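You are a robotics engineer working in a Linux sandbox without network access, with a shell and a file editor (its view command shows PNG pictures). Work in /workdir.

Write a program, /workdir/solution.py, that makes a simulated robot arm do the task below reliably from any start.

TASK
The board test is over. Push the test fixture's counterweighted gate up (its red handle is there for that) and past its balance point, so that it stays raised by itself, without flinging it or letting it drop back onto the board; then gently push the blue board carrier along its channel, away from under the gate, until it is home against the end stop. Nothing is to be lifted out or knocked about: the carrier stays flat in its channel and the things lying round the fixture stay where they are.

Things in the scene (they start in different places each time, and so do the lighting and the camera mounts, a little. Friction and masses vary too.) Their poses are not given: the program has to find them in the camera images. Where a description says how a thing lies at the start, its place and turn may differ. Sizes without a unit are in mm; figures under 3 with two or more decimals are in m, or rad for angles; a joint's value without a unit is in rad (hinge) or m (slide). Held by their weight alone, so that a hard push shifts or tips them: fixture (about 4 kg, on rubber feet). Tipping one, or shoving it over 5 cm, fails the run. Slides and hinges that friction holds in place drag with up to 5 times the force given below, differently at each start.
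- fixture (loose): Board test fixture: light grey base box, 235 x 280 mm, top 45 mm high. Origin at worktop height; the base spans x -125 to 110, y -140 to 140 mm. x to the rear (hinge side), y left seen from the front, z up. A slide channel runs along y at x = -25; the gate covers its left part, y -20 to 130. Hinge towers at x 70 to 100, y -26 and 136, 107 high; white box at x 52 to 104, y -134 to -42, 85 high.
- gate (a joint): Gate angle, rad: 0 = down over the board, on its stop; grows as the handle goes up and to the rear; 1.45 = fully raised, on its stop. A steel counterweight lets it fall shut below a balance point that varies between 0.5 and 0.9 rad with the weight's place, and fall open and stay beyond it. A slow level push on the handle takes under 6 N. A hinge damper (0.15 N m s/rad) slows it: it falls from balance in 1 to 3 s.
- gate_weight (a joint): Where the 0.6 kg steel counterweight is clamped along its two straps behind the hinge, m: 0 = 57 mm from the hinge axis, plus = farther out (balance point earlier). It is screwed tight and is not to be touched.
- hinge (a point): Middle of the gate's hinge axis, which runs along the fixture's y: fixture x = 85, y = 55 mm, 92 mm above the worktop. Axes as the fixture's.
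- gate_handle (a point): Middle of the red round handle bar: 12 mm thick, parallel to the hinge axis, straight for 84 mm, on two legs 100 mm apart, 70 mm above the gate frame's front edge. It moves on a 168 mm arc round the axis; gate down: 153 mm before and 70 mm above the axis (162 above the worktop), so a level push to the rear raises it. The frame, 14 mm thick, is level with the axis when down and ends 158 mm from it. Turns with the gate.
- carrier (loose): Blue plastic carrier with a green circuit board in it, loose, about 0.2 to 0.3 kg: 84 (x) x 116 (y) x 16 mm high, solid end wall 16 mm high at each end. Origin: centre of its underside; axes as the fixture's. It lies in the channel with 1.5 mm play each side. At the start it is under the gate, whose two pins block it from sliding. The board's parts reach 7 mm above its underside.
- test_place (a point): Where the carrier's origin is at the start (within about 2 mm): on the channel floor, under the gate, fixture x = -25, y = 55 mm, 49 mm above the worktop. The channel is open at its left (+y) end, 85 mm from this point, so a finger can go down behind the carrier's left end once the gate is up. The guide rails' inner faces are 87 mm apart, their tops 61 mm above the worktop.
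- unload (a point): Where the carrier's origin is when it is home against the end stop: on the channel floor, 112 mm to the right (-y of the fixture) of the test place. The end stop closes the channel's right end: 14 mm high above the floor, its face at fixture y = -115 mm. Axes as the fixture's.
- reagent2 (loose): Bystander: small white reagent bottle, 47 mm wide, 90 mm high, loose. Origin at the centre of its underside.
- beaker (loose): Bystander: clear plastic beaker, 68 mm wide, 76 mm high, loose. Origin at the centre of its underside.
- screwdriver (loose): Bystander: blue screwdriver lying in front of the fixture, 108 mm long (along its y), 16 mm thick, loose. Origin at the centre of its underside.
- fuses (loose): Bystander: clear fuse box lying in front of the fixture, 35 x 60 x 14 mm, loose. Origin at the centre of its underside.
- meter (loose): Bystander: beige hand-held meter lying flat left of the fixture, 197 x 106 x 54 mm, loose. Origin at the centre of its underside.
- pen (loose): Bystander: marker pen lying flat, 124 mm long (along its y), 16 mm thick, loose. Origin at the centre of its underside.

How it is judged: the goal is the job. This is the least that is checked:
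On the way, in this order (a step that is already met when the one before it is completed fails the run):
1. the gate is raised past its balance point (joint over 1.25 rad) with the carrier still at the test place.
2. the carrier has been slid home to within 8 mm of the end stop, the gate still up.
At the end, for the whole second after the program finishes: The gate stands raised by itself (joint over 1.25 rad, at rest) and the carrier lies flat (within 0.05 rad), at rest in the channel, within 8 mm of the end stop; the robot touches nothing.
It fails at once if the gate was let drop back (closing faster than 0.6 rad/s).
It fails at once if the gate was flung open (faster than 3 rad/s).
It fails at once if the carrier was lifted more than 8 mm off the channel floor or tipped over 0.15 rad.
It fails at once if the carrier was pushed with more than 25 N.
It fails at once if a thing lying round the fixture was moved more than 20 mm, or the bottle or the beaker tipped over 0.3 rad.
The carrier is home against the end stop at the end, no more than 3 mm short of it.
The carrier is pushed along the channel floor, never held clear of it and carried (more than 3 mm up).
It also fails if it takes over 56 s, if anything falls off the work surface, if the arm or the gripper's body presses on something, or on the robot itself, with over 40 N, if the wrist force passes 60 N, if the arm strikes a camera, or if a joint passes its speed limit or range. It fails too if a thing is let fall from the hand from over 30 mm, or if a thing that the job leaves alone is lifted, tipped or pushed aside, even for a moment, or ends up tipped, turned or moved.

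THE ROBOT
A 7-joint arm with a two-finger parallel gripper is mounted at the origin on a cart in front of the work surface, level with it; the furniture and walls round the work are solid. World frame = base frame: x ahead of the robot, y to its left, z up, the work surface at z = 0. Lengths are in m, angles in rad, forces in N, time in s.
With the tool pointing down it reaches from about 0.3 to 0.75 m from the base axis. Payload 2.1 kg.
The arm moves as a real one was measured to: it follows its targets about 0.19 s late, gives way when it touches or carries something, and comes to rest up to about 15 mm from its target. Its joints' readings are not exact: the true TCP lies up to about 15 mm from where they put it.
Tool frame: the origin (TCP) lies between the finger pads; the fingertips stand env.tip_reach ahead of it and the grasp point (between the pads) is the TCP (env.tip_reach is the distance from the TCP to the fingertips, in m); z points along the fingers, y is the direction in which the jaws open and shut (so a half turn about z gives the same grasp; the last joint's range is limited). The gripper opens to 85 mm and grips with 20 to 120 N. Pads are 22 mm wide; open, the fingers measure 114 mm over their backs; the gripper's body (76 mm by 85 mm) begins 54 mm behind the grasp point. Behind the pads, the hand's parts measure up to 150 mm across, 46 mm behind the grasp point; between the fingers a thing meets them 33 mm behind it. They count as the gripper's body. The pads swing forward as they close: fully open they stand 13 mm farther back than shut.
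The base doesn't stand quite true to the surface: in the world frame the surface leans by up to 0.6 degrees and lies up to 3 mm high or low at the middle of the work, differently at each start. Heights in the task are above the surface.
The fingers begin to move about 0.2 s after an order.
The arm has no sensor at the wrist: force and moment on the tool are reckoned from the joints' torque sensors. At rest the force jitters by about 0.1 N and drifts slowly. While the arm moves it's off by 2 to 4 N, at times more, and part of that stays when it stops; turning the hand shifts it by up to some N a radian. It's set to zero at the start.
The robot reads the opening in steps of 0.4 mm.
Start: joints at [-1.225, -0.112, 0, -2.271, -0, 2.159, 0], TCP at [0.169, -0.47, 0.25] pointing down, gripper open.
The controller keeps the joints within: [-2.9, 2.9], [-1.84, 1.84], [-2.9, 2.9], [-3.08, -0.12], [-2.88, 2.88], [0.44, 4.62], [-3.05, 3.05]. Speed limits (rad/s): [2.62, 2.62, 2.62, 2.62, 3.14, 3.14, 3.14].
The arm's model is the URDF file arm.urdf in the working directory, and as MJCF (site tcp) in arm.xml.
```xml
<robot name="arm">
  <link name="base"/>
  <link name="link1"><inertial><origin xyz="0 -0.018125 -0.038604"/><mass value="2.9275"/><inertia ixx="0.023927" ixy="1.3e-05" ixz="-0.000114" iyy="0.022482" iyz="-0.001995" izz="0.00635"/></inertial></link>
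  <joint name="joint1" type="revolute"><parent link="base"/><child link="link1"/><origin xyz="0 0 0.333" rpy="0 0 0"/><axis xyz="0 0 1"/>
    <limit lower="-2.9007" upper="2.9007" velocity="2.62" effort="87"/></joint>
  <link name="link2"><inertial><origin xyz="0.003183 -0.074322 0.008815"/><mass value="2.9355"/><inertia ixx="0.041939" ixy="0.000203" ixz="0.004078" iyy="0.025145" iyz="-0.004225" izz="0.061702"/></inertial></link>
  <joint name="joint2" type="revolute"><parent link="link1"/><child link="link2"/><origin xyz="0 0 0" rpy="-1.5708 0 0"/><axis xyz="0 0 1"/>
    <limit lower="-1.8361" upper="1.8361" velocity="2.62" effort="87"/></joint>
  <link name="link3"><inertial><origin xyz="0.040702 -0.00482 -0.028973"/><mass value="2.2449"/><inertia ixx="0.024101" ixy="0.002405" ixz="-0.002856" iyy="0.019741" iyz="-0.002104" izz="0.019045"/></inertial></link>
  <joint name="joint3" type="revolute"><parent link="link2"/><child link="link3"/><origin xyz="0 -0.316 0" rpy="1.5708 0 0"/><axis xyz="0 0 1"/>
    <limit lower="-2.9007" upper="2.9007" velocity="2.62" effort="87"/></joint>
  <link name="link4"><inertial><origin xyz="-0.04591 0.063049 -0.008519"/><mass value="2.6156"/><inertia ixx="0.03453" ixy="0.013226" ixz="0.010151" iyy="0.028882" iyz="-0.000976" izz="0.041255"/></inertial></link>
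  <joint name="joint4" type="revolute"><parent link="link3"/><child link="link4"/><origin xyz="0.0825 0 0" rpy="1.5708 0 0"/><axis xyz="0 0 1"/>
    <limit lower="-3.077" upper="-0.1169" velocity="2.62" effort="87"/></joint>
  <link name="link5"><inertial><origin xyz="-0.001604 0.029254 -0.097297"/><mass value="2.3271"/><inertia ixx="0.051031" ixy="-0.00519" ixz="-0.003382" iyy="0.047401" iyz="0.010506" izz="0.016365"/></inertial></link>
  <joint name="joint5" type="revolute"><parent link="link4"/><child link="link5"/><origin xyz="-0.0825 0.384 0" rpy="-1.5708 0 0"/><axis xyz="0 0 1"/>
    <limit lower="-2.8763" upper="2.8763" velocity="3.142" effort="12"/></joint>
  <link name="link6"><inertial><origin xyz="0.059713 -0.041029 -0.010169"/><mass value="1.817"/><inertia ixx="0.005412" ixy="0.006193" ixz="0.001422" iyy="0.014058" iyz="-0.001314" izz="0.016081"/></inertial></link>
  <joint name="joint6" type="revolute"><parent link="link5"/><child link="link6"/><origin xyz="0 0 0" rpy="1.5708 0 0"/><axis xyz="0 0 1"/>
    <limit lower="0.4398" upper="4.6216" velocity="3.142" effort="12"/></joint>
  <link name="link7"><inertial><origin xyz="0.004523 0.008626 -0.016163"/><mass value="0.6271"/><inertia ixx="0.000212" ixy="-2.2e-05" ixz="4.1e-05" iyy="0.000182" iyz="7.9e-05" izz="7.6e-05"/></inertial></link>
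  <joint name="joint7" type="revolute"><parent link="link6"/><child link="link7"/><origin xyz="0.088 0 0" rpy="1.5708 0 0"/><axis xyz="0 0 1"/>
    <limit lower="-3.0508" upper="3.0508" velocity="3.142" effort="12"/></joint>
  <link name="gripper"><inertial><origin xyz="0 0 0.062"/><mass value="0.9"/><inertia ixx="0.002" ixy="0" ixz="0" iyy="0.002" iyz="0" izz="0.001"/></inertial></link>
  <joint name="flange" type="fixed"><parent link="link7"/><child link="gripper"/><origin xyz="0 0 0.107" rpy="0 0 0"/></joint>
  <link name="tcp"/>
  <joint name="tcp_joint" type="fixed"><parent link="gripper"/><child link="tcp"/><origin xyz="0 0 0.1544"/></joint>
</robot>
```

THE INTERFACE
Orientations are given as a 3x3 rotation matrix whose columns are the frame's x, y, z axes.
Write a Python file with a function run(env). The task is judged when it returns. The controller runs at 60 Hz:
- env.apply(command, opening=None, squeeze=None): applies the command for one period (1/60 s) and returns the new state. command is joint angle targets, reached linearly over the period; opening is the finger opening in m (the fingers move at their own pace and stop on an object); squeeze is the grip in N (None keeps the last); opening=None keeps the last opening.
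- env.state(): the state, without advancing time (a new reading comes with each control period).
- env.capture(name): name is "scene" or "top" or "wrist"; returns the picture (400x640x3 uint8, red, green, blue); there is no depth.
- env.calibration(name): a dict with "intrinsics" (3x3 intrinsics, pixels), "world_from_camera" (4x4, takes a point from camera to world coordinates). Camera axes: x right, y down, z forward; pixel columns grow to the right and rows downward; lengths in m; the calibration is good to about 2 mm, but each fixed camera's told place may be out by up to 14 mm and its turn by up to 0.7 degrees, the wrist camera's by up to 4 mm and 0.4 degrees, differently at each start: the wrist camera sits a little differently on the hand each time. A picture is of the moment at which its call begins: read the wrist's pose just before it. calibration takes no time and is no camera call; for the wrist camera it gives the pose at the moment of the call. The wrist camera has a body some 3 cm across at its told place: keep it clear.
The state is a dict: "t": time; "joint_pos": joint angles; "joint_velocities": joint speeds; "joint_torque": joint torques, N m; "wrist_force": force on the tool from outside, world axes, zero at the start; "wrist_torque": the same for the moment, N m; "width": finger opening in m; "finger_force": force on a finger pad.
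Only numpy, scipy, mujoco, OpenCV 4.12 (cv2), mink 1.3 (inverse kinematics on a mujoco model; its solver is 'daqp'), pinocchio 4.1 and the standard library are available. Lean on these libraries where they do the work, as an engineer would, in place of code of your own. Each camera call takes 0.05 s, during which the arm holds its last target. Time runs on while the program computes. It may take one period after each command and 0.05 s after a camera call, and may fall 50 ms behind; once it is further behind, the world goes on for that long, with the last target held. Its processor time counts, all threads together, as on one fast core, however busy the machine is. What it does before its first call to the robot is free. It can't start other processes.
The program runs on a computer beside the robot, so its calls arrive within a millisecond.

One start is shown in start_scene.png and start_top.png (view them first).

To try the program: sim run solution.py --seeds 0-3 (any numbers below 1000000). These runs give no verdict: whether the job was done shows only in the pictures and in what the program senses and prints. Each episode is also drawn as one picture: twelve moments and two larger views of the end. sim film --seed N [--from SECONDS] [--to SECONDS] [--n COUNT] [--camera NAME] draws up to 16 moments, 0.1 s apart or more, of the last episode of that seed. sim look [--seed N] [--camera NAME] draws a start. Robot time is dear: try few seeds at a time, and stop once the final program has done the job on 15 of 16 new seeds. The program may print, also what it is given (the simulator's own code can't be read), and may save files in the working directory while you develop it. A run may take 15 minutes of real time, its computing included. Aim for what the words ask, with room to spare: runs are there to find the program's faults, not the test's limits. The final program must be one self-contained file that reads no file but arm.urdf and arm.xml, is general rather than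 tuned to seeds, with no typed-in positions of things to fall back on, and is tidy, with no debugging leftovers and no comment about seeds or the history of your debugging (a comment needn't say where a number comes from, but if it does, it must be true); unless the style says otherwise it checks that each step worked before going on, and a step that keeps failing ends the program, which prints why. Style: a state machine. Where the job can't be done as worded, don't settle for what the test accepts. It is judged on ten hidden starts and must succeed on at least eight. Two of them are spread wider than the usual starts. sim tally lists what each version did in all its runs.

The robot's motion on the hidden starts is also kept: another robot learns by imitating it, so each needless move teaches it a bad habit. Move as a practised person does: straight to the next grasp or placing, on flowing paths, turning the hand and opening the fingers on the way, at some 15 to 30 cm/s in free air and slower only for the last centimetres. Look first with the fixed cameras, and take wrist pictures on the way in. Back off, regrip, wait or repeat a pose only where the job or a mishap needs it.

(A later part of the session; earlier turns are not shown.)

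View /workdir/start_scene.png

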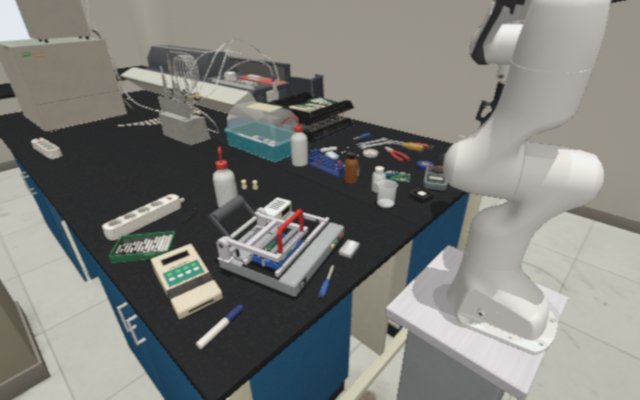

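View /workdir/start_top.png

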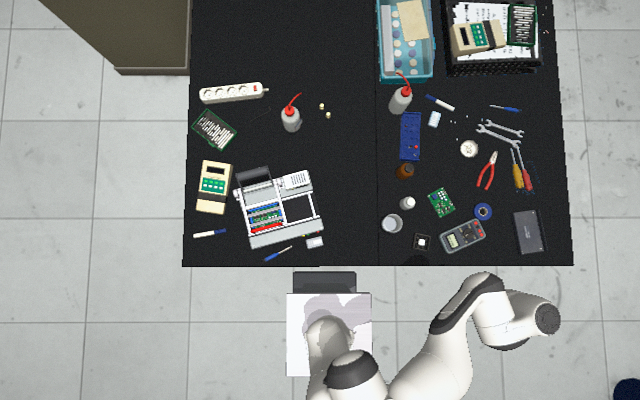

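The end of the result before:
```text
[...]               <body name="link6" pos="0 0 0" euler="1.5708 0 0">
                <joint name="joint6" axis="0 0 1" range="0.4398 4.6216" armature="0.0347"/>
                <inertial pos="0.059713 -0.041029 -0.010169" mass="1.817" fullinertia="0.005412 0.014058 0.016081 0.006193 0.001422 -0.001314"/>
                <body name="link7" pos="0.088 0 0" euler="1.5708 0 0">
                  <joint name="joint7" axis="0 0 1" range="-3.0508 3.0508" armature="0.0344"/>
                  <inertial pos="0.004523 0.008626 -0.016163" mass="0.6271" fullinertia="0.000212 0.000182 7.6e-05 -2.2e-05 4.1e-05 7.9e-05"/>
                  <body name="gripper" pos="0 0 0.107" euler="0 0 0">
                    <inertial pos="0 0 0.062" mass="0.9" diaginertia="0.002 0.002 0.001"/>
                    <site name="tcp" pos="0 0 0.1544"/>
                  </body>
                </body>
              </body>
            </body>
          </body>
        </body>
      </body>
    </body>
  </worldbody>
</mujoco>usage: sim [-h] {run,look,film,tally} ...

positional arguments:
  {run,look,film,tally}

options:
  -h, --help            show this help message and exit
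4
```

```bash
cd /workdir; sim run --help; sim look --help; sim film --help; ls pics
cat > probe.py <<'E'
import numpy as np, cv2, pickle, time
def run(env):
    np.set_printoptions(precision=4,suppress=True)
    print(env.tip_reach, [a for a in dir(env) if not a.startswith('_')])
    s=env.state(); print(s)
    d={}
    for n in ['scene','top','wrist']:
        d[n]=(env.capture(n),env.calibration(n)); print(n,d[n][1])
    import glob
    k=len(glob.glob('data/s*.pkl'))
    pickle.dump(d,open(f'data/s{k}.pkl','wb'))
E
mkdir -p data; sim run probe.py --seeds 0
```

```text
usage: sim run [-h] [--seeds SEEDS] [--film] program

positional arguments:
  program

options:
  -h, --help     show this help message and exit
  --seeds SEEDS
  --film
usage: sim look [-h] [--seed SEED] [--camera CAMERA]

options:
  -h, --help       show this help message and exit
  --seed SEED
  --camera CAMERA
usage: sim film [-h] [--seed SEED] [--from START] [--to STOP] [--n N]
                [--camera CAMERA]

options:
  -h, --help       show this help message and exit
  --seed SEED
  --from START
  --to STOP
  --n N
  --camera CAMERA
seed 0: ran (1.45 s)
  peaks (forces smoothed over 0.04 s; joint_speed as a share of its limit): {'wrist_N': 0.04, 'joint_speed': 0.0}
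  printed:
    0.019 ['IKError', 'apply', 'calibration', 'capture', 'state', 'tip_reach']
    {'t': 0.0, 'joint_pos': array([-1.225 , -0.1103,  0.    , -2.2706,  0.    ,  2.1591,  0.    ]), 'joint_velocities': array([-0.0009, -0.0007, -0.0006, -0.    ,  0.0005,  0.0014,  0.0008]), 'joint_torque': array([ -0.0956, -26.9321,  -0.1417,  22.9281,   0.6588,   2.4062,
             0.0813]), 'wrist_force': array([0., 0., 0.]), 'wrist_torque': array([-0.0038, -0.0025, -0.0057]), 'finger_force': 0.0, 'width': 0.085409}
    scene {'intrinsics': array([[347.6581,   0.    , 313.9335],
           [  0.    , 347.6581, 198.5112],
           [  0.    ,   0.    ,   1.    ]]), 'world_from_camera': array([[-0.7124, -0.3192,  0.625 , -0.1543],
           [-0.7012,  0.3603, -0.6153,  0.6519],
           [-0.0288, -0.8765, -0.4805,  0.5951],
           [ 0.    ,  0.    ,  0.    ,  1.    ]])}
    top {'intrinsics': array([[375.2056,   0.    , 317.1479],
           [  0.    , 375.2056, 194.7111],
           [  0.    ,   0.    ,   1.    ]]), 'world_from_camera': array([[-0.003 , -0.9957,  0.0926,  0.3883],
           [-1.    ,  0.0034,  0.0041,  0.0686],
           [-0.0044, -0.0926, -0.9957,  1.4324],
           [ 0.    ,  0.    ,  0.    ,  1.    ]])}
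    wrist {'intrinsics': array([[443.4355,   0.    , 333.5589],
           [  0.    , 443.4355, 202.6372],
           [  0.    ,   0.    ,   1.    ]]), 'world_from_camera': array([[ 0.9406,  0.322 ,  0.1078,  0.1611],
           [ 0.3395, -0.8928, -0.2962, -0.3865],
           [ 0.0008,  0.3151, -0.949 ,  0.3733],
           [ 0.    ,  0.    ,  0.    ,  1.    ]])}
1 run
```

```bash
cd /workdir; for s in 1 2 3 4 5 6 7 8 9 10 11; do sim run probe.py --seeds $s >/dev/null; done; ls data pics
python -c "
import pickle,cv2,numpy as np
T=[];S=[]
for k in range(12):
    d=pickle.load(open(f'data/s{k}.pkl','rb'))
    T.append(cv2.resize(d['top'][0][90:290,150:450],None,fx=1.6,fy=1.6,interpolation=cv2.INTER_CUBIC));S.append(cv2.resize(d['scene'][0][140:340,120:420],None,fx=1.6,fy=1.6,interpolation=cv2.INTER_CUBIC))
    print(d['top'][1]['world_from_camera'][:3,3],d['scene'][1]['world_from_camera'][:3,3],d['wrist'][1]['world_from_camera'][:3,3])
for n,L in (('t',T),('s',S)):
    cv2.imwrite(n+'.png',np.vstack([np.hstack(L[i:i+4]) for i in (0,4,8)])[:,:,::-1])
cv2.imwrite('w.png',d['wrist'][0][:,:,::-1])
"
```

View /workdir/t.png

View /workdir/s.png

View /workdir/w.png

```text
data:
s0.pkl
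s1.pkl
s10.pkl
s11.pkl
s2.pkl
s3.pkl
s4.pkl
s5.pkl
s6.pkl
s7.pkl
s8.pkl
s9.pkl

pics:
[0.38833247 0.06858413 1.43235828] [-0.15434165  0.65189647  0.59505517] [ 0.16109634 -0.38653162  0.37334254]
[0.38971591 0.06966265 1.41954821] [-0.12995911  0.67624125  0.58869627] [ 0.16109506 -0.38653168  0.37334163]
[0.36868983 0.04743222 1.45569869] [-0.16271446  0.65724653  0.59202751] [ 0.16109567 -0.38652826  0.37333386]
[0.37119597 0.05343815 1.44624756] [-0.15537785  0.67312793  0.58742412] [ 0.16110765 -0.38652366  0.373345  ]
[0.39009683 0.06842393 1.41547263] [-0.14025829  0.68430024  0.61840353] [ 0.16109641 -0.38653216  0.37334306]
[0.35899737 0.05225925 1.4433706 ] [-0.14361669  0.68285479  0.59152606] [ 0.16109405 -0.38652938  0.37333429]
[0.37332549 0.04541293 1.45413812] [-0.13042817  0.68873475  0.62114572] [ 0.16109508 -0.38653194  0.37334111]
[0.37062946 0.06206813 1.4184502 ] [-0.17324813  0.66373902  0.58408458] [ 0.16110646 -0.38652979  0.37333795]
[0.36244991 0.06850366 1.44414551] [-0.16260856  0.67994933  0.60528903] [ 0.16109033 -0.3865285   0.37333816]
[0.37112074 0.0695073  1.44664478] [-0.15886389  0.69381222  0.58713558] [ 0.16109352 -0.38653061  0.37333802]
[0.38181763 0.05066443 1.45307468] [-0.1637051   0.68136864  0.59409391] [ 0.16109531 -0.38653243  0.37333956]
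[0.34976571 0.06767694 1.41668411] [-0.17092885  0.6830448   0.59644077] [ 0.16109383 -0.38652846  0.37333977]
```

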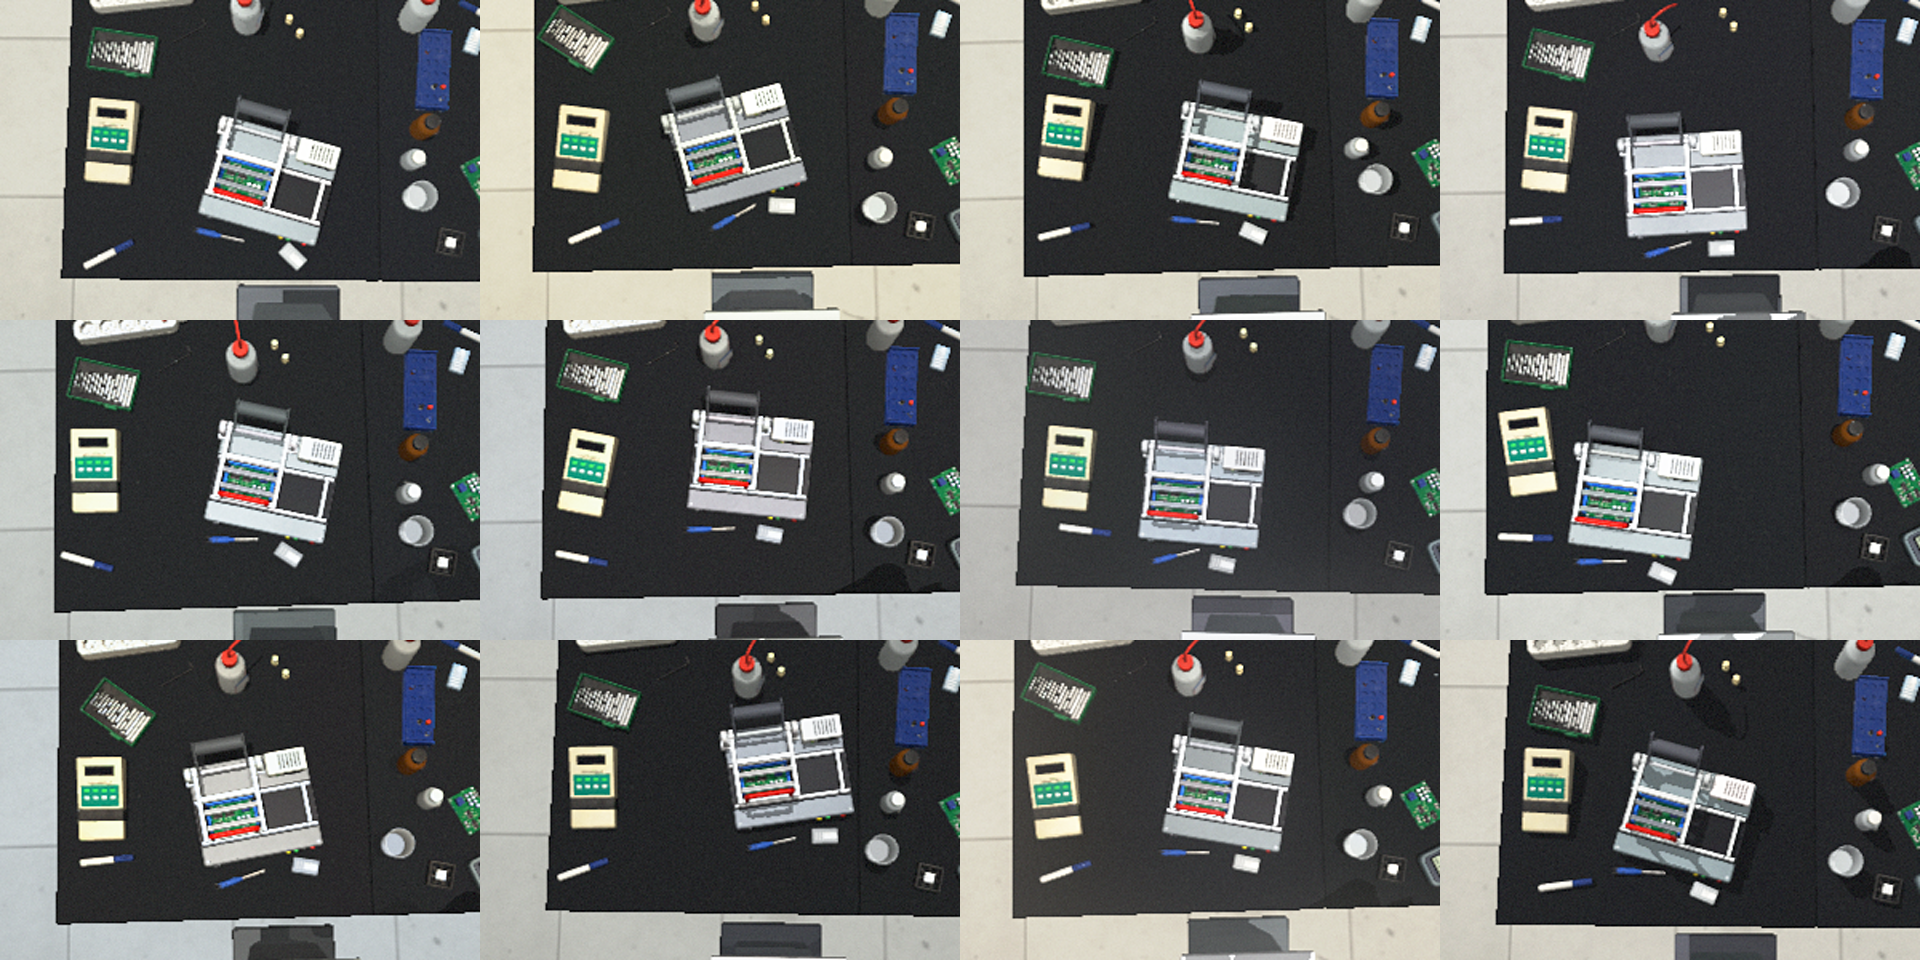

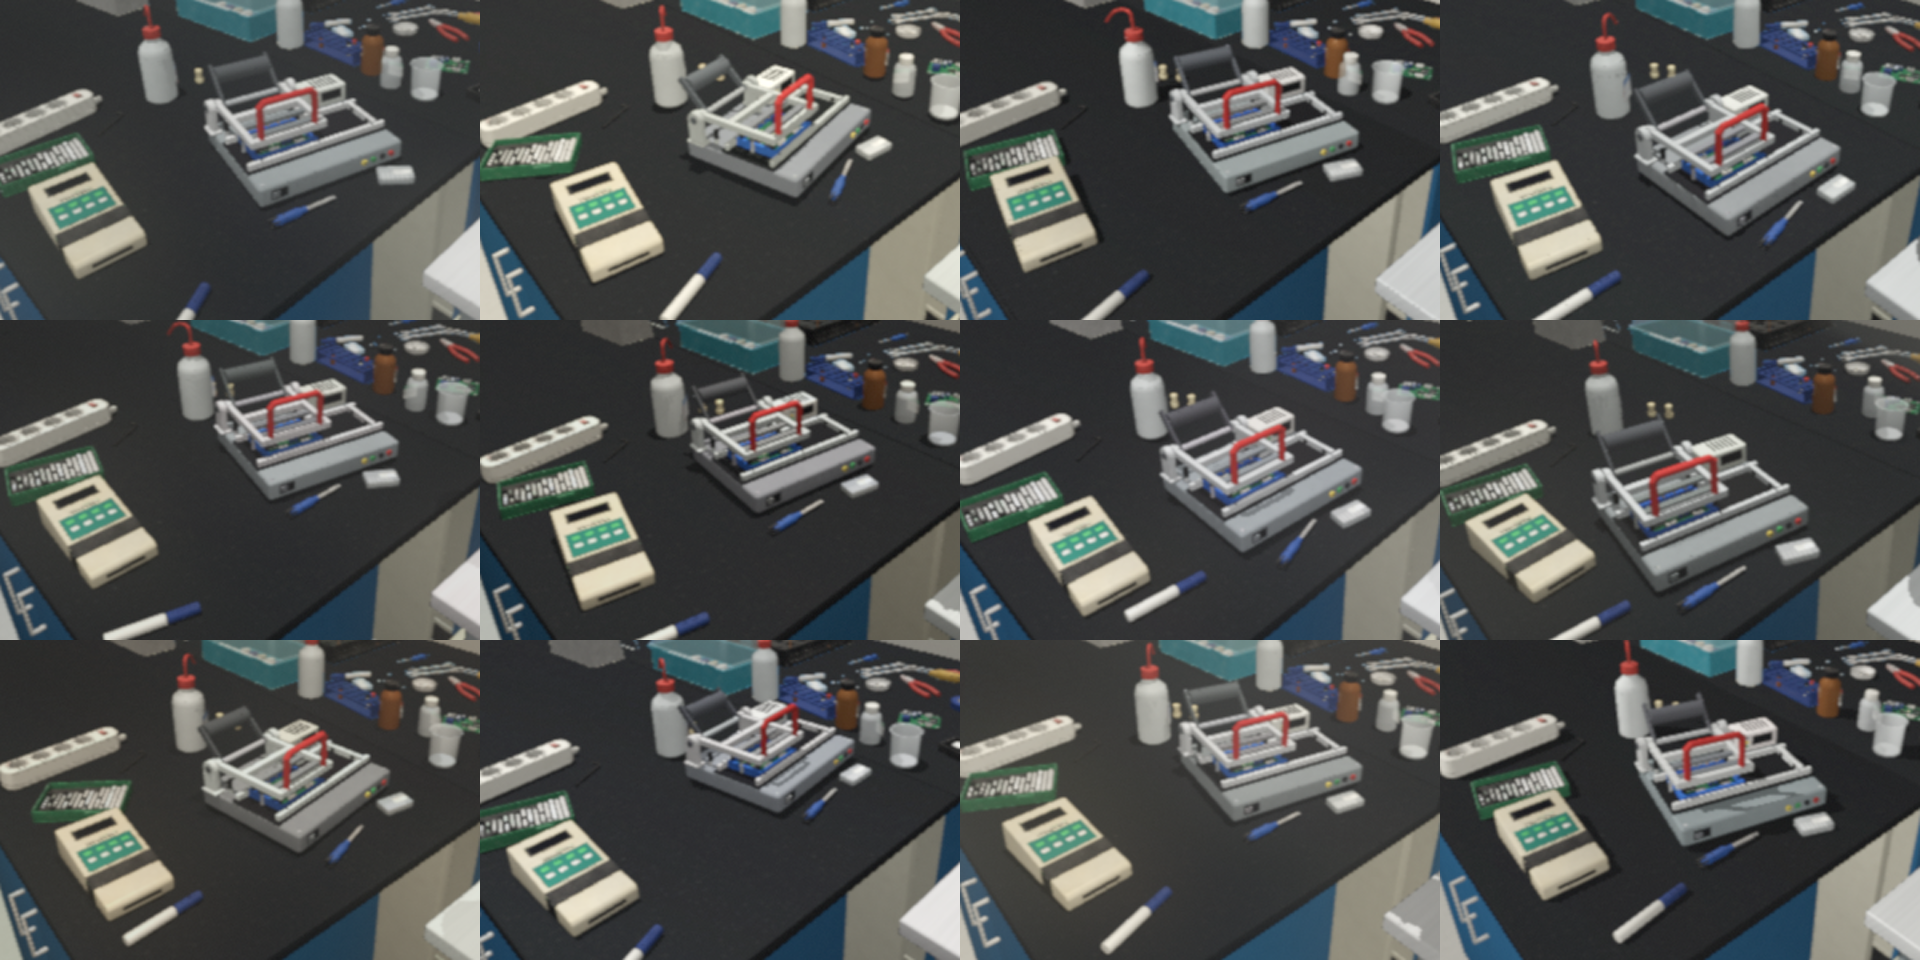

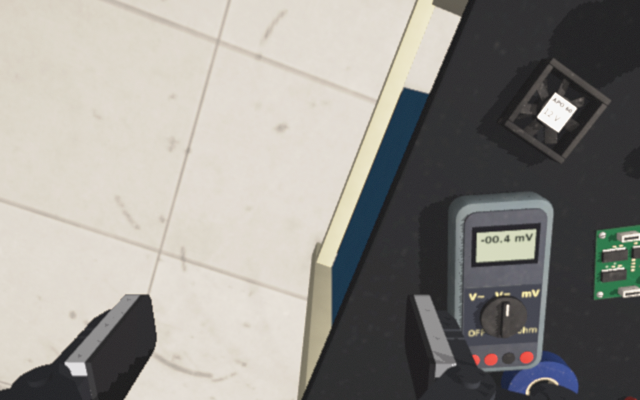

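```bash
cd /workdir; cat > probe2.py <<'E'
import numpy as np, cv2, pickle, mujoco
from scipy.spatial.transform import Rotation as Rot
m=mujoco.MjModel.from_xml_path('arm.xml'); d=mujoco.MjData(m)
def fk(q):
    d.qpos[:]=q; mujoco.mj_kinematics(m,d); mujoco.mj_comPos(m,d); return d.site_xpos[0].copy(), d.site_xmat[0].reshape(3,3).copy()
def ik(p,R,q):
    q=q.copy(); J=np.zeros((6,7))
    for _ in range(30):
        pp,RR=fk(q); mujoco.mj_jacSite(m,d,J[:3],J[3:],0)
        e=np.r_[p-pp,Rot.from_matrix(R@RR.T).as_rotvec()]
        if abs(e).max()<1e-5: break
        e*=min(1,.2/np.linalg.norm(e))
        Ji=np.linalg.pinv(J); z=np.zeros(7); z[2]=-.3*q[2]
        q+=Ji@e+z-Ji@J@z
    return q
def run(env):
    im=env.capture('top'); c=env.calibration('top'); K=c['intrinsics'];T=c['world_from_camera']
    f=im.astype(int); red=((f[...,0]-np.maximum(f[...,1],f[...,2]))>70).astype(np.uint8)
    n,l=cv2.connectedComponents(red); best=None
    for i in range(1,n):
        v,u=np.nonzero(l==i)
        if len(u)<30: continue
        r=(T[:3,:3]@np.linalg.inv(K)@np.array([u,v,np.ones(len(u))])).T
        P=T[:3,3]+r*((.162-T[2,3])/r[:,2:])
        if P[:,0].mean()<.56 and P[:,1].mean()>0: best=P
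    h=best.mean(0); a=np.linalg.svd(best-h,full_matrices=False)[2][0]; a*=np.sign(a[1]); yaw=np.arctan2(-a[0],a[1])
    F=Rot.from_euler('z',yaw).as_matrix(); o=h-F@[-.068,.055,.162]; print(o,yaw)
    q=env.state()['joint_pos'].copy(); log=[]; pics=[]
    def go(pf,tilt,T,op=None,dy=0):
        nonlocal q
        R=F@Rot.from_euler('z',dy).as_matrix()@Rot.from_euler('y',-tilt).as_matrix()@np.diag([1,-1,-1])
        q1=ik(o+F@pf,R,q); n=int(T*60)
        for i in range(n+50):
            s=min(1,(i+1)/n); s=s**3*(10-15*s+6*s*s); c=q+(q1-q)*s; log.append((c,env.apply(c,op)))
        q=q1; st=env.state(); c=env.calibration('wrist'); pics.append((env.capture('wrist'),c,st))
    go([-.1,-.05,.36],0,3)
    go([-.1,.02,.30],0.1,1,0)
    go([-.11,.055,.22],0.4,1)
    go([-.02,.1,.26],0,1.2)
    go([.05,0,.30],-.2,1.2)
    pickle.dump((o,yaw,log,pics),open('data/p2.pkl','wb'))
E
sim run probe2.py --seeds 2
python -c "
import pickle,cv2,numpy as np
o,yaw,log,pics=pickle.load(open('data/p2.pkl','rb'))
for i,p in enumerate(pics): cv2.imwrite(f'w{i}.png',cv2.resize(p[0][:,:,::-1],None,fx=2,fy=2,interpolation=cv2.INTER_CUBIC))
"; python -c "import matplotlib"
```

View /workdir/w0.png

View /workdir/w1.png

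View /workdir/w2.png

View /workdir/w3.png

View /workdir/w4.png

```text
seed 2: ran (13.17 s)
  peaks (forces smoothed over 0.04 s; joint_speed as a share of its limit): {'wrist_N': 1.15, 'joint_speed': 0.38}
  printed:
    [ 5.28008791e-01  4.29931701e-02 -1.38777878e-16] -0.22501394926415308
seed 2 drawn, picture: /workdir/pics/film_13_2.png
1 run
Traceback (most recent call last):
  File "<string>", line 1, in <module>
    import matplotlib
ModuleNotFoundError: No module named 'matplotlib'
```

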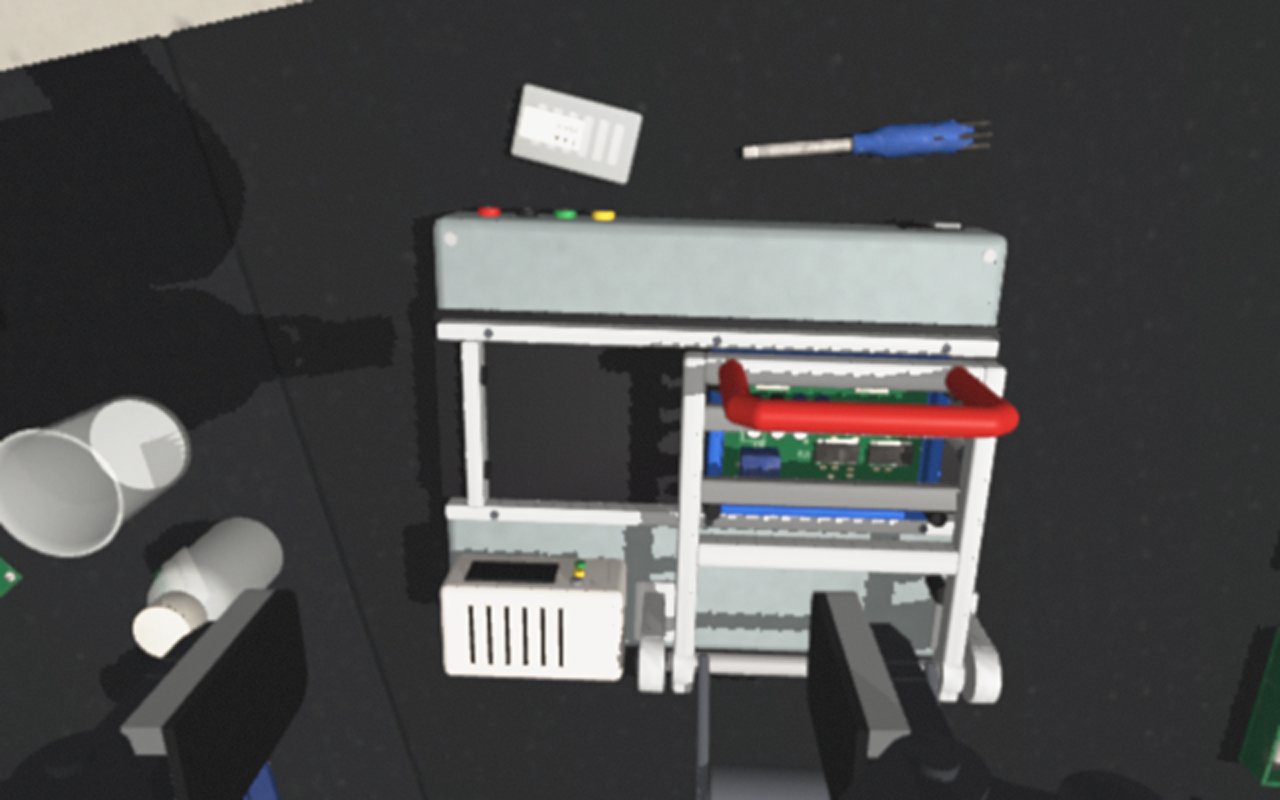

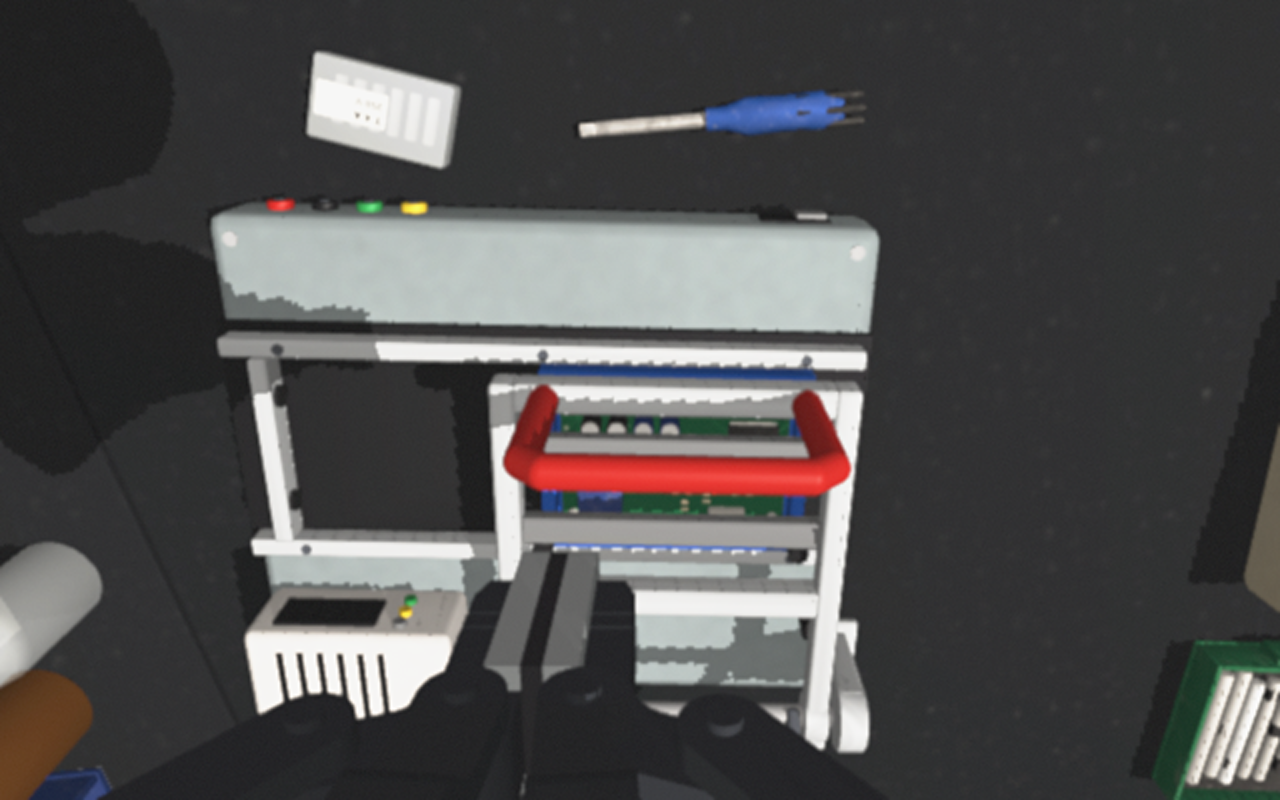

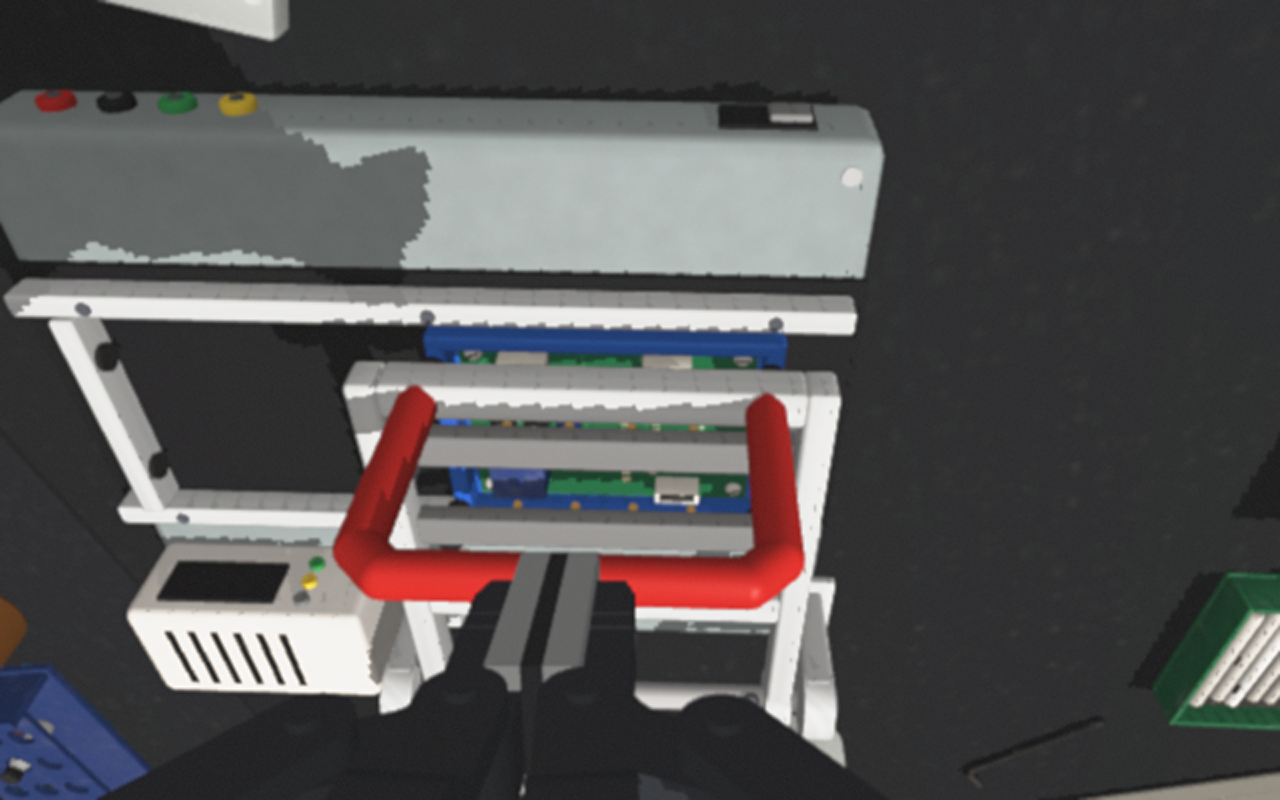

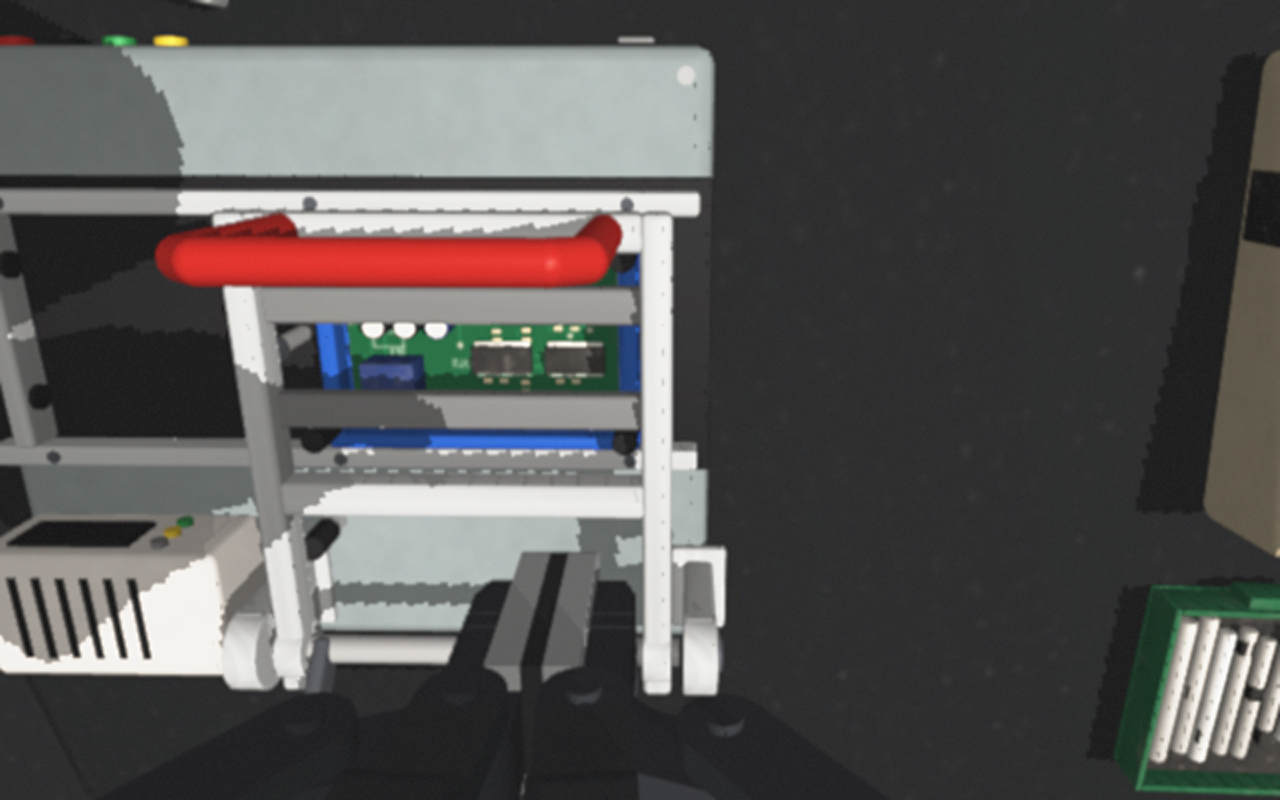

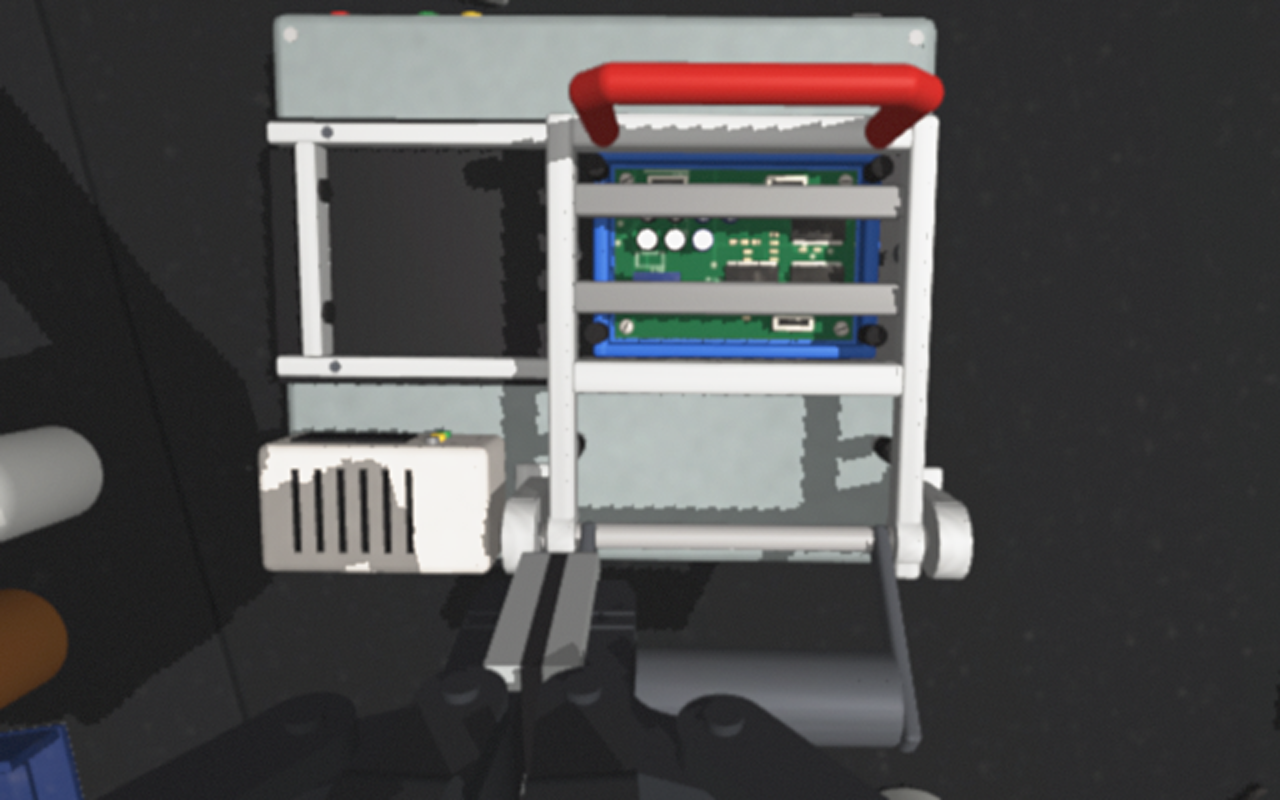

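```bash
cd /workdir; cat > an.py <<'E'
import pickle,numpy as np
from probe2 import *
np.set_printoptions(precision=1,suppress=True,linewidth=200)
o,yaw,log,pics=pickle.load(open('data/p2.pkl','rb'))
for i in range(0,len(log),10):
    c,s=log[i]; cl=log[max(0,i-11)][0]
    print(f"{s['t']:.2f}",fk(c)[0]*1e3,(fk(s['joint_pos'])[0]-fk(cl)[0])*1e3,(s['joint_pos']-cl)*1e3,s['wrist_force'],round(s['width'],4))
np.set_printoptions(precision=4)
for im,c,s in pics:
    p,R=fk(s['joint_pos']); T=np.eye(4);T[:3,:3]=R;T[:3,3]=p
    print(np.linalg.inv(T)@c['world_from_camera'],s['joint_pos'])
E
python an.py
```

```text
0.07 [ 169.5 -470.4  249.7] [ 0. -0.  0.] [ 0. -0.  0.  0. -0.  0. -0.] [-0.1 -0.  -0. ] 0.0854
0.23 [ 170.7 -469.8  250. ] [-0.  0. -0.] [-0.   0.1  0.  -0.  -0.   0.  -0. ] [ 0.  -0.5 -0.1] 0.0854
0.40 [ 177.  -466.7  251.4] [-0.6 -0.3 -0.3] [-1.9  0.6  0.5  0.1 -0.1  0.5 -0.4] [-0.  -0.4  0.4] 0.0854
0.57 [ 191.3 -459.2  254.5] [-1.9 -1.5 -1.5] [-6.6  3.9  2.2  0.4 -0.3  3.4 -2.8] [-1.  -0.6 -0.1] 0.0854
0.73 [ 214.6 -445.7  259.7] [-1.6 -3.1 -4.4] [-8.3 11.8  3.4  1.2 -1.  10.4 -8.5] [-1.1 -1.5 -0.7] 0.0854
0.90 [ 245.8 -424.6  267. ] [-0.2 -5.2 -7.6] [ -9.   21.3   5.    2.6  -2.   19.9 -14.6] [-1.8 -1.2 -1.2] 0.0854
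1.07 [ 282.4 -394.6  276.1] [ 1.4 -5.9 -8.7] [ -9.2  25.8   7.2   4.6  -3.6  22.1 -14.1] [-1.4 -1.3 -0.3] 0.0854
1.23 [ 320.8 -355.3  286.7] [ 3.2 -5.9 -8.2] [ -9.   27.2   9.8   7.2  -5.6  21.1 -11.3] [-1.1 -0.2 -0. ] 0.0854
1.40 [ 356.9 -307.7  298. ] [ 4.8 -5.7 -7.4] [-8.9 28.6 12.1 10.2 -8.  19.4 -8.2] [ 0.1 -0.9 -0.4] 0.0854
1.57 [ 387.2 -254.   309.6] [ 6.4 -5.3 -6.8] [-8.9 30.7 13.9 13.6 -9.7 17.6 -5.7] [-0.2 -0.9  0.5] 0.0854
1.73 [ 409.2 -197.8  320.8] [ 8.  -4.6 -6. ] [ -9.1  32.8  15.2  17.1 -10.   15.6  -4.2] [-0.4  1.   0.3] 0.0854
1.90 [ 422.5 -143.3  331.1] [ 9.2 -3.9 -5. ] [ -9.3  34.4  15.8  20.7 -10.2  13.2  -3.3] [0.4 0.4 0. ] 0.0854
2.07 [428.2 -94.1 340.1] [ 9.9 -3.1 -3.9] [ -9.5  34.9  15.6  23.2 -10.4  11.1  -3.1] [ 1.  -0.2 -0.2] 0.0854
2.23 [428.5 -53.1 347.5] [ 9.7 -2.6 -3.4] [ -9.6  33.6  14.7  22.5 -10.9  10.4  -3.5] [-0.1  2.2 -0.3] 0.0854
2.40 [425.9 -21.9 353.1] [ 9.1 -2.4 -3.1] [ -9.6  30.9  13.1  20.1 -11.5  10.5  -4.6] [1.  1.  0.6] 0.0854
2.57 [422.8  -0.7 356.9] [ 8.5 -2.8 -2.8] [ -9.4  27.9  10.9  17.4 -12.2  10.8  -6.2] [-0.1  0.5 -0.3] 0.0854
2.73 [420.5  11.3 359. ] [ 7.9 -3.4 -2.6] [ -9.3  25.1   8.6  14.9 -12.9  11.4  -8.2] [ 1.5  1.  -0.8] 0.0854
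2.90 [419.5  16.  359.9] [ 7.5 -4.1 -2.6] [ -9.7  23.    7.2  12.8 -13.5  12.  -10.2] [ 0.2  1.4 -0.8] 0.0854
3.07 [419.4  16.6 360. ] [ 7.3 -4.7 -2.8] [-10.5  21.8   6.6  11.3 -13.7  12.6 -12.1] [-0.3 -0.5 -0. ] 0.0854
3.23 [419.4  16.6 360. ] [ 7.2 -5.  -3. ] [-11.1  21.6   6.5  10.6 -13.8  12.9 -12.5] [ 0.6 -0.5  0.2] 0.0854
3.40 [419.4  16.6 360. ] [ 7.1 -5.  -3.1] [-11.1  21.6   6.5  10.2 -13.8  12.9 -12.5] [ 1.4 -0.4  0.4] 0.0854
3.57 [419.4  16.6 360. ] [ 7.1 -5.  -3.2] [-11.1  21.6   6.5  10.2 -13.8  12.9 -12.5] [ 1.4 -0.6  0.5] 0.0854
3.73 [419.4  16.6 360. ] [ 7.1 -5.  -3.2] [-11.1  21.6   6.5  10.2 -13.8  12.9 -12.5] [ 1.4 -0.7  0.7] 0.0854
3.95 [419.4  16.6 360. ] [ 7.1 -5.  -3.2] [-11.1  21.6   6.5  10.2 -13.8  12.9 -12.5] [ 1.3 -0.6  0.9] 0.0854
4.12 [420.6  19.4 357.2] [ 7.  -5.  -3.2] [-11.1  21.6   6.5  10.1 -13.8  12.9 -12.5] [ 1.4 -0.8  1.2] 0.0854
4.28 [425.3  31.6 345.5] [ 5.  -5.1 -2.6] [-12.2  20.2   6.3  11.8 -12.2   3.2 -14.3] [ 1.4 -0.2  0.7] 0.0663
4.45 [430.8  51.5 327.6] [ 1.9 -4.8  0.6] [-14.9  13.3   5.5  15.5  -4.1 -12.7 -19. ] [0.7 0.9 0.2] 0.0414
4.62 [434.   71.4 310.8] [ 0.1 -2.6  2.4] [-15.3   6.6   5.   15.    9.3 -19.8 -24.2] [0.7 0.5 0.3] 0.0149
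4.78 [434.9  82.9 301.5] [-1.3 -0.   1.1] [-14.6   7.    6.6  13.8  20.6 -23.2 -27.3] [ 0.2  0.6 -0.4] 0.0
4.95 [435.   84.8 300. ] [-2.4  0.8 -1. ] [-12.5   8.7   6.8  11.3  22.5 -23.5 -26.8] [ 0.2  0.7 -0.7] 0.0
5.12 [435.   84.8 300. ] [-2.5  0.8 -1.8] [-11.8   8.2   6.7   8.5  22.  -20.  -25.1] [ 0.1  0.  -0.5] 0.0
5.28 [435.   84.8 300. ] [-2.   0.9 -1.6] [-11.8   8.2   6.7   8.5  21.9 -17.9 -24.7] [-0.3 -0.1  0.5] 0.0
5.45 [435.   84.8 300. ] [-1.9  0.9 -1.6] [-11.8   8.2   6.7   8.5  22.  -17.6 -24.6] [-0.6  0.3  0.7] 0.0
5.62 [435.   84.8 300. ] [-1.9  0.9 -1.6] [-11.8   8.2   6.7   8.5  22.  -17.5 -24.6] [-0.8  0.2  0.8] 0.0
5.83 [435.   84.8 300. ] [-1.9  0.9 -1.6] [-11.8   8.2   6.7   8.5  22.  -17.5 -24.6] [-0.7  0.1  1.1] 0.0
6.00 [436.3  84.4 295.8] [-1.8  0.8 -1.5] [-11.8   8.2   6.7   8.5  21.3 -17.  -24. ] [-0.6  0.4  1.1] 0.0
6.17 [440.7  84.8 279.2] [ 0.4 -1.  -0.3] [-13.7   7.9   5.9   9.5  15.4 -11.4 -20.6] [ 0.2 -0.1  0.7] 0.0
6.33 [443.4  92.4 255.2] [ 2.5 -3.2  2.4] [-14.9   7.9   2.5  16.   14.9 -14.5 -25.7] [ 1.  -0.1  0.4] 0.0
6.50 [439.7 107.5 233.7] [ 3.4 -3.4  2.2] [-13.7  13.1   1.7  23.2  19.9 -22.4 -33.2] [-0.6 -0.2  0.8] 0.0
6.67 [434.2 119.  221.9] [ 2.5 -2.8 -0.8] [-10.5  18.6   4.   24.7  26.  -28.9 -35.8] [-0.   0.5 -0.8] 0.0
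6.83 [433.1 121.1 220. ] [ 0.2 -2.6 -3.6] [ -7.1  18.1   5.3  18.7  29.1 -29.8 -34. ] [-1.1  0.3 -0.2] 0.0
7.00 [433.1 121.1 220. ] [-0.6 -2.2 -5.3] [ -6.3  17.8   4.9  12.3  26.  -20.5 -29.4] [-0.7 -0.2  0.7] 0.0
7.17 [433.1 121.1 220. ] [-0.  -1.6 -4.8] [ -6.3  17.8   4.9  12.   25.3 -16.3 -28.6] [-0.6  0.2  0.7] 0.0
7.33 [433.1 121.1 220. ] [ 0.1 -1.5 -4.7] [ -6.3  17.8   4.9  12.   25.3 -15.5 -28.6] [-1.5  0.6  0.5] 0.0
7.50 [433.1 121.1 220. ] [ 0.1 -1.4 -4.7] [ -6.3  17.8   4.9  12.   25.3 -15.4 -28.6] [-1.5  0.8  0.6] 0.0
7.72 [433.1 121.1 220. ] [ 0.1 -1.4 -4.7] [ -6.3  17.8   4.9  12.   25.3 -15.4 -28.6] [-1.5  0.8  0.5] 0.0
7.88 [436.8 121.  221.6] [ 0.1 -1.4 -4.7] [ -6.3  17.8   4.9  12.   25.3 -15.4 -28.6] [-1.6  0.8  0.5] 0.0
8.05 [452.5 120.9 228.3] [-1.7 -1.3 -4.9] [ -9.1   8.9   8.1  -0.3  16.8  -3.2 -20.4] [-0.5  2.   0.2] 0.0
8.22 [477.3 122.4 238.2] [-7.4 -4.2 -2.8] [-17.7 -23.9  15.3 -32.6  -9.3  14.8  12.3] [-1.8  0.3 -0.6] 0.0
8.38 [502.  128.1 247.8] [-12.8  -6.3   1.7] [-21.6 -56.   18.9 -58.7 -15.9  22.6  23.2] [0.5 0.8 0.6] 0.0
8.55 [519.9 136.7 255. ] [-14.2  -7.8   4.9] [-24.2 -70.1  20.1 -72.5 -19.5  32.   26.2] [-0.7 -0.4 -0.2] 0.0
8.72 [528.9 143.3 259.1] [-11.6  -8.6   3.4] [-25.5 -62.6  20.8 -72.8 -23.4  41.5  28.6] [ 0.6 -0.6 -0.1] 0.0
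8.88 [530.8 144.9 260. ] [-6.8 -7.5 -1.1] [-24.3 -40.8  21.3 -59.1 -25.3  44.5  29.6] [ 1.   0.6 -1.1] 0.0
9.05 [530.8 144.9 260. ] [-2.4 -5.  -4.4] [-20.9 -17.4  20.3 -37.5 -23.1  37.2  27.1] [0.2 0.4 0. ] 0.0
9.22 [530.8 144.9 260. ] [-1.2 -3.5 -5. ] [-18.5  -8.7  19.5 -27.  -21.   29.9  25.1] [-0.4 -1.  -0.4] 0.0
9.38 [530.8 144.9 260. ] [-1.1 -3.4 -4.4] [-18.2  -8.6  19.3 -25.  -20.9  27.3  24.6] [-0.7  0.  -0. ] 0.0
9.55 [530.8 144.9 260. ] [-1.1 -3.5 -4.2] [-18.2  -8.6  19.  -24.6 -20.8  26.7  24.3] [-0.8 -0.7  0.2] 0.0
9.72 [530.8 144.9 260. ] [-1.1 -3.5 -4.2] [-18.2  -8.6  19.  -24.6 -20.8  26.6  24.2] [-0.7 -0.6  0.5] 0.0
9.93 [531.9 143.2 260.6] [-1.1 -3.6 -4.2] [-18.2  -8.6  19.  -24.6 -20.8  26.5  24.2] [-0.9 -0.6  0.3] 0.0
10.10 [538.7 132.2 264.7] [-2.  -3.5 -3.8] [-14.8 -10.4  16.2 -25.3 -20.9  23.7  23.9] [ 0.4  0.  -1.1] 0.0
10.27 [550.6 109.8 272.8] [-5.5 -1.5 -3.2] [ -1.3 -19.6   8.3 -34.9 -22.2  24.1  28. ] [ 0.2  2.2 -1.5] 0.0
10.43 [563.  81. 283.] [-8.1 -2.2 -2.4] [  9.2 -31.8  -2.  -49.  -23.1  29.6  29. ] [-0.3  0.3 -0.7] 0.0
10.60 [571.6  54.1 292.3] [-8.7 -5.2 -1.9] [ 14.9 -39.8 -13.  -59.7 -22.3  36.8  25.5] [-0.4 -0.2 -0.2] 0.0
10.77 [575.7  37.  298.2] [-7.8 -7.  -2.4] [ 14.6 -40.4 -16.7 -62.9 -20.6  42.1  22.1] [0.5 1.  0.8] 0.0
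10.93 [576.7  31.9 300. ] [-5.7 -7.4 -3.5] [ 12.2 -33.8 -16.2 -56.9 -18.5  42.5  19.6] [ 0.7 -0.8 -1.3] 0.0
11.10 [576.7  31.8 300. ] [-3.3 -6.6 -4.2] [  9.4 -23.1 -13.1 -44.  -16.9  37.1  17.8] [0.8 0.2 0.3] 0.0
11.27 [576.7  31.8 300. ] [-2.1 -4.1 -4.5] [  9.  -15.9  -8.5 -34.4 -16.7  31.1  17.7] [0.3 0.8 0.3] 0.0
11.43 [576.7  31.8 300. ] [-2.  -2.7 -4.4] [  9.  -14.5  -6.  -32.1 -16.7  29.3  17.7] [-0.7 -0.3  0.1] 0.0
11.60 [576.7  31.8 300. ] [-1.9 -2.6 -4.2] [  9.  -14.5  -6.  -31.4 -16.7  28.6  17.7] [-0.6 -0.3 -0.4] 0.0
11.77 [576.7  31.8 300. ] [-1.9 -2.6 -4.1] [  9.  -14.5  -6.  -31.3 -16.7  28.5  17.7] [-0.2 -0.5 -0.3] 0.0
[[-0.0006  0.9487  0.3163 -0.0818]
 [-1.     -0.0003 -0.001  -0.0205]
 [-0.0009 -0.3163  0.9487 -0.1235]
 [ 0.      0.      0.      1.    ]] [-0.042  -0.4185  0.0666 -2.2947  0.013   1.8783  0.2283]
[[-0.0006  0.9487  0.3163 -0.0818]
 [-1.     -0.0003 -0.001  -0.0205]
 [-0.0008 -0.3163  0.9487 -0.1235]
 [ 0.      0.      0.      1.    ]] [ 0.1307 -0.3923  0.0713 -2.4416  0.0026  2.1238  0.4132]
[[-0.0006  0.9487  0.3163 -0.0818]
 [-1.     -0.0003 -0.001  -0.0205]
 [-0.0008 -0.3163  0.9487 -0.1235]
 [ 0.      0.      0.      1.    ]] [ 0.2264 -0.3747  0.0904 -2.7497 -0.3688  2.6707  0.8415]
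[[-0.0006  0.9487  0.3163 -0.0818]
 [-1.     -0.0003 -0.001  -0.0205]
 [-0.0008 -0.3163  0.9487 -0.1235]
 [ 0.      0.      0.      1.    ]] [ 0.3433  0.0156 -0.0765 -2.1082 -0.0181  2.1343  0.5138]
[[-0.0006  0.9487  0.3163 -0.0818]
 [-1.     -0.0003 -0.001  -0.0205]
 [-0.0008 -0.3163  0.9487 -0.1235]
 [ 0.      0.      0.      1.    ]] [ 0.0805  0.2133 -0.0485 -1.7114  0.0435  1.7421  0.2574]
```

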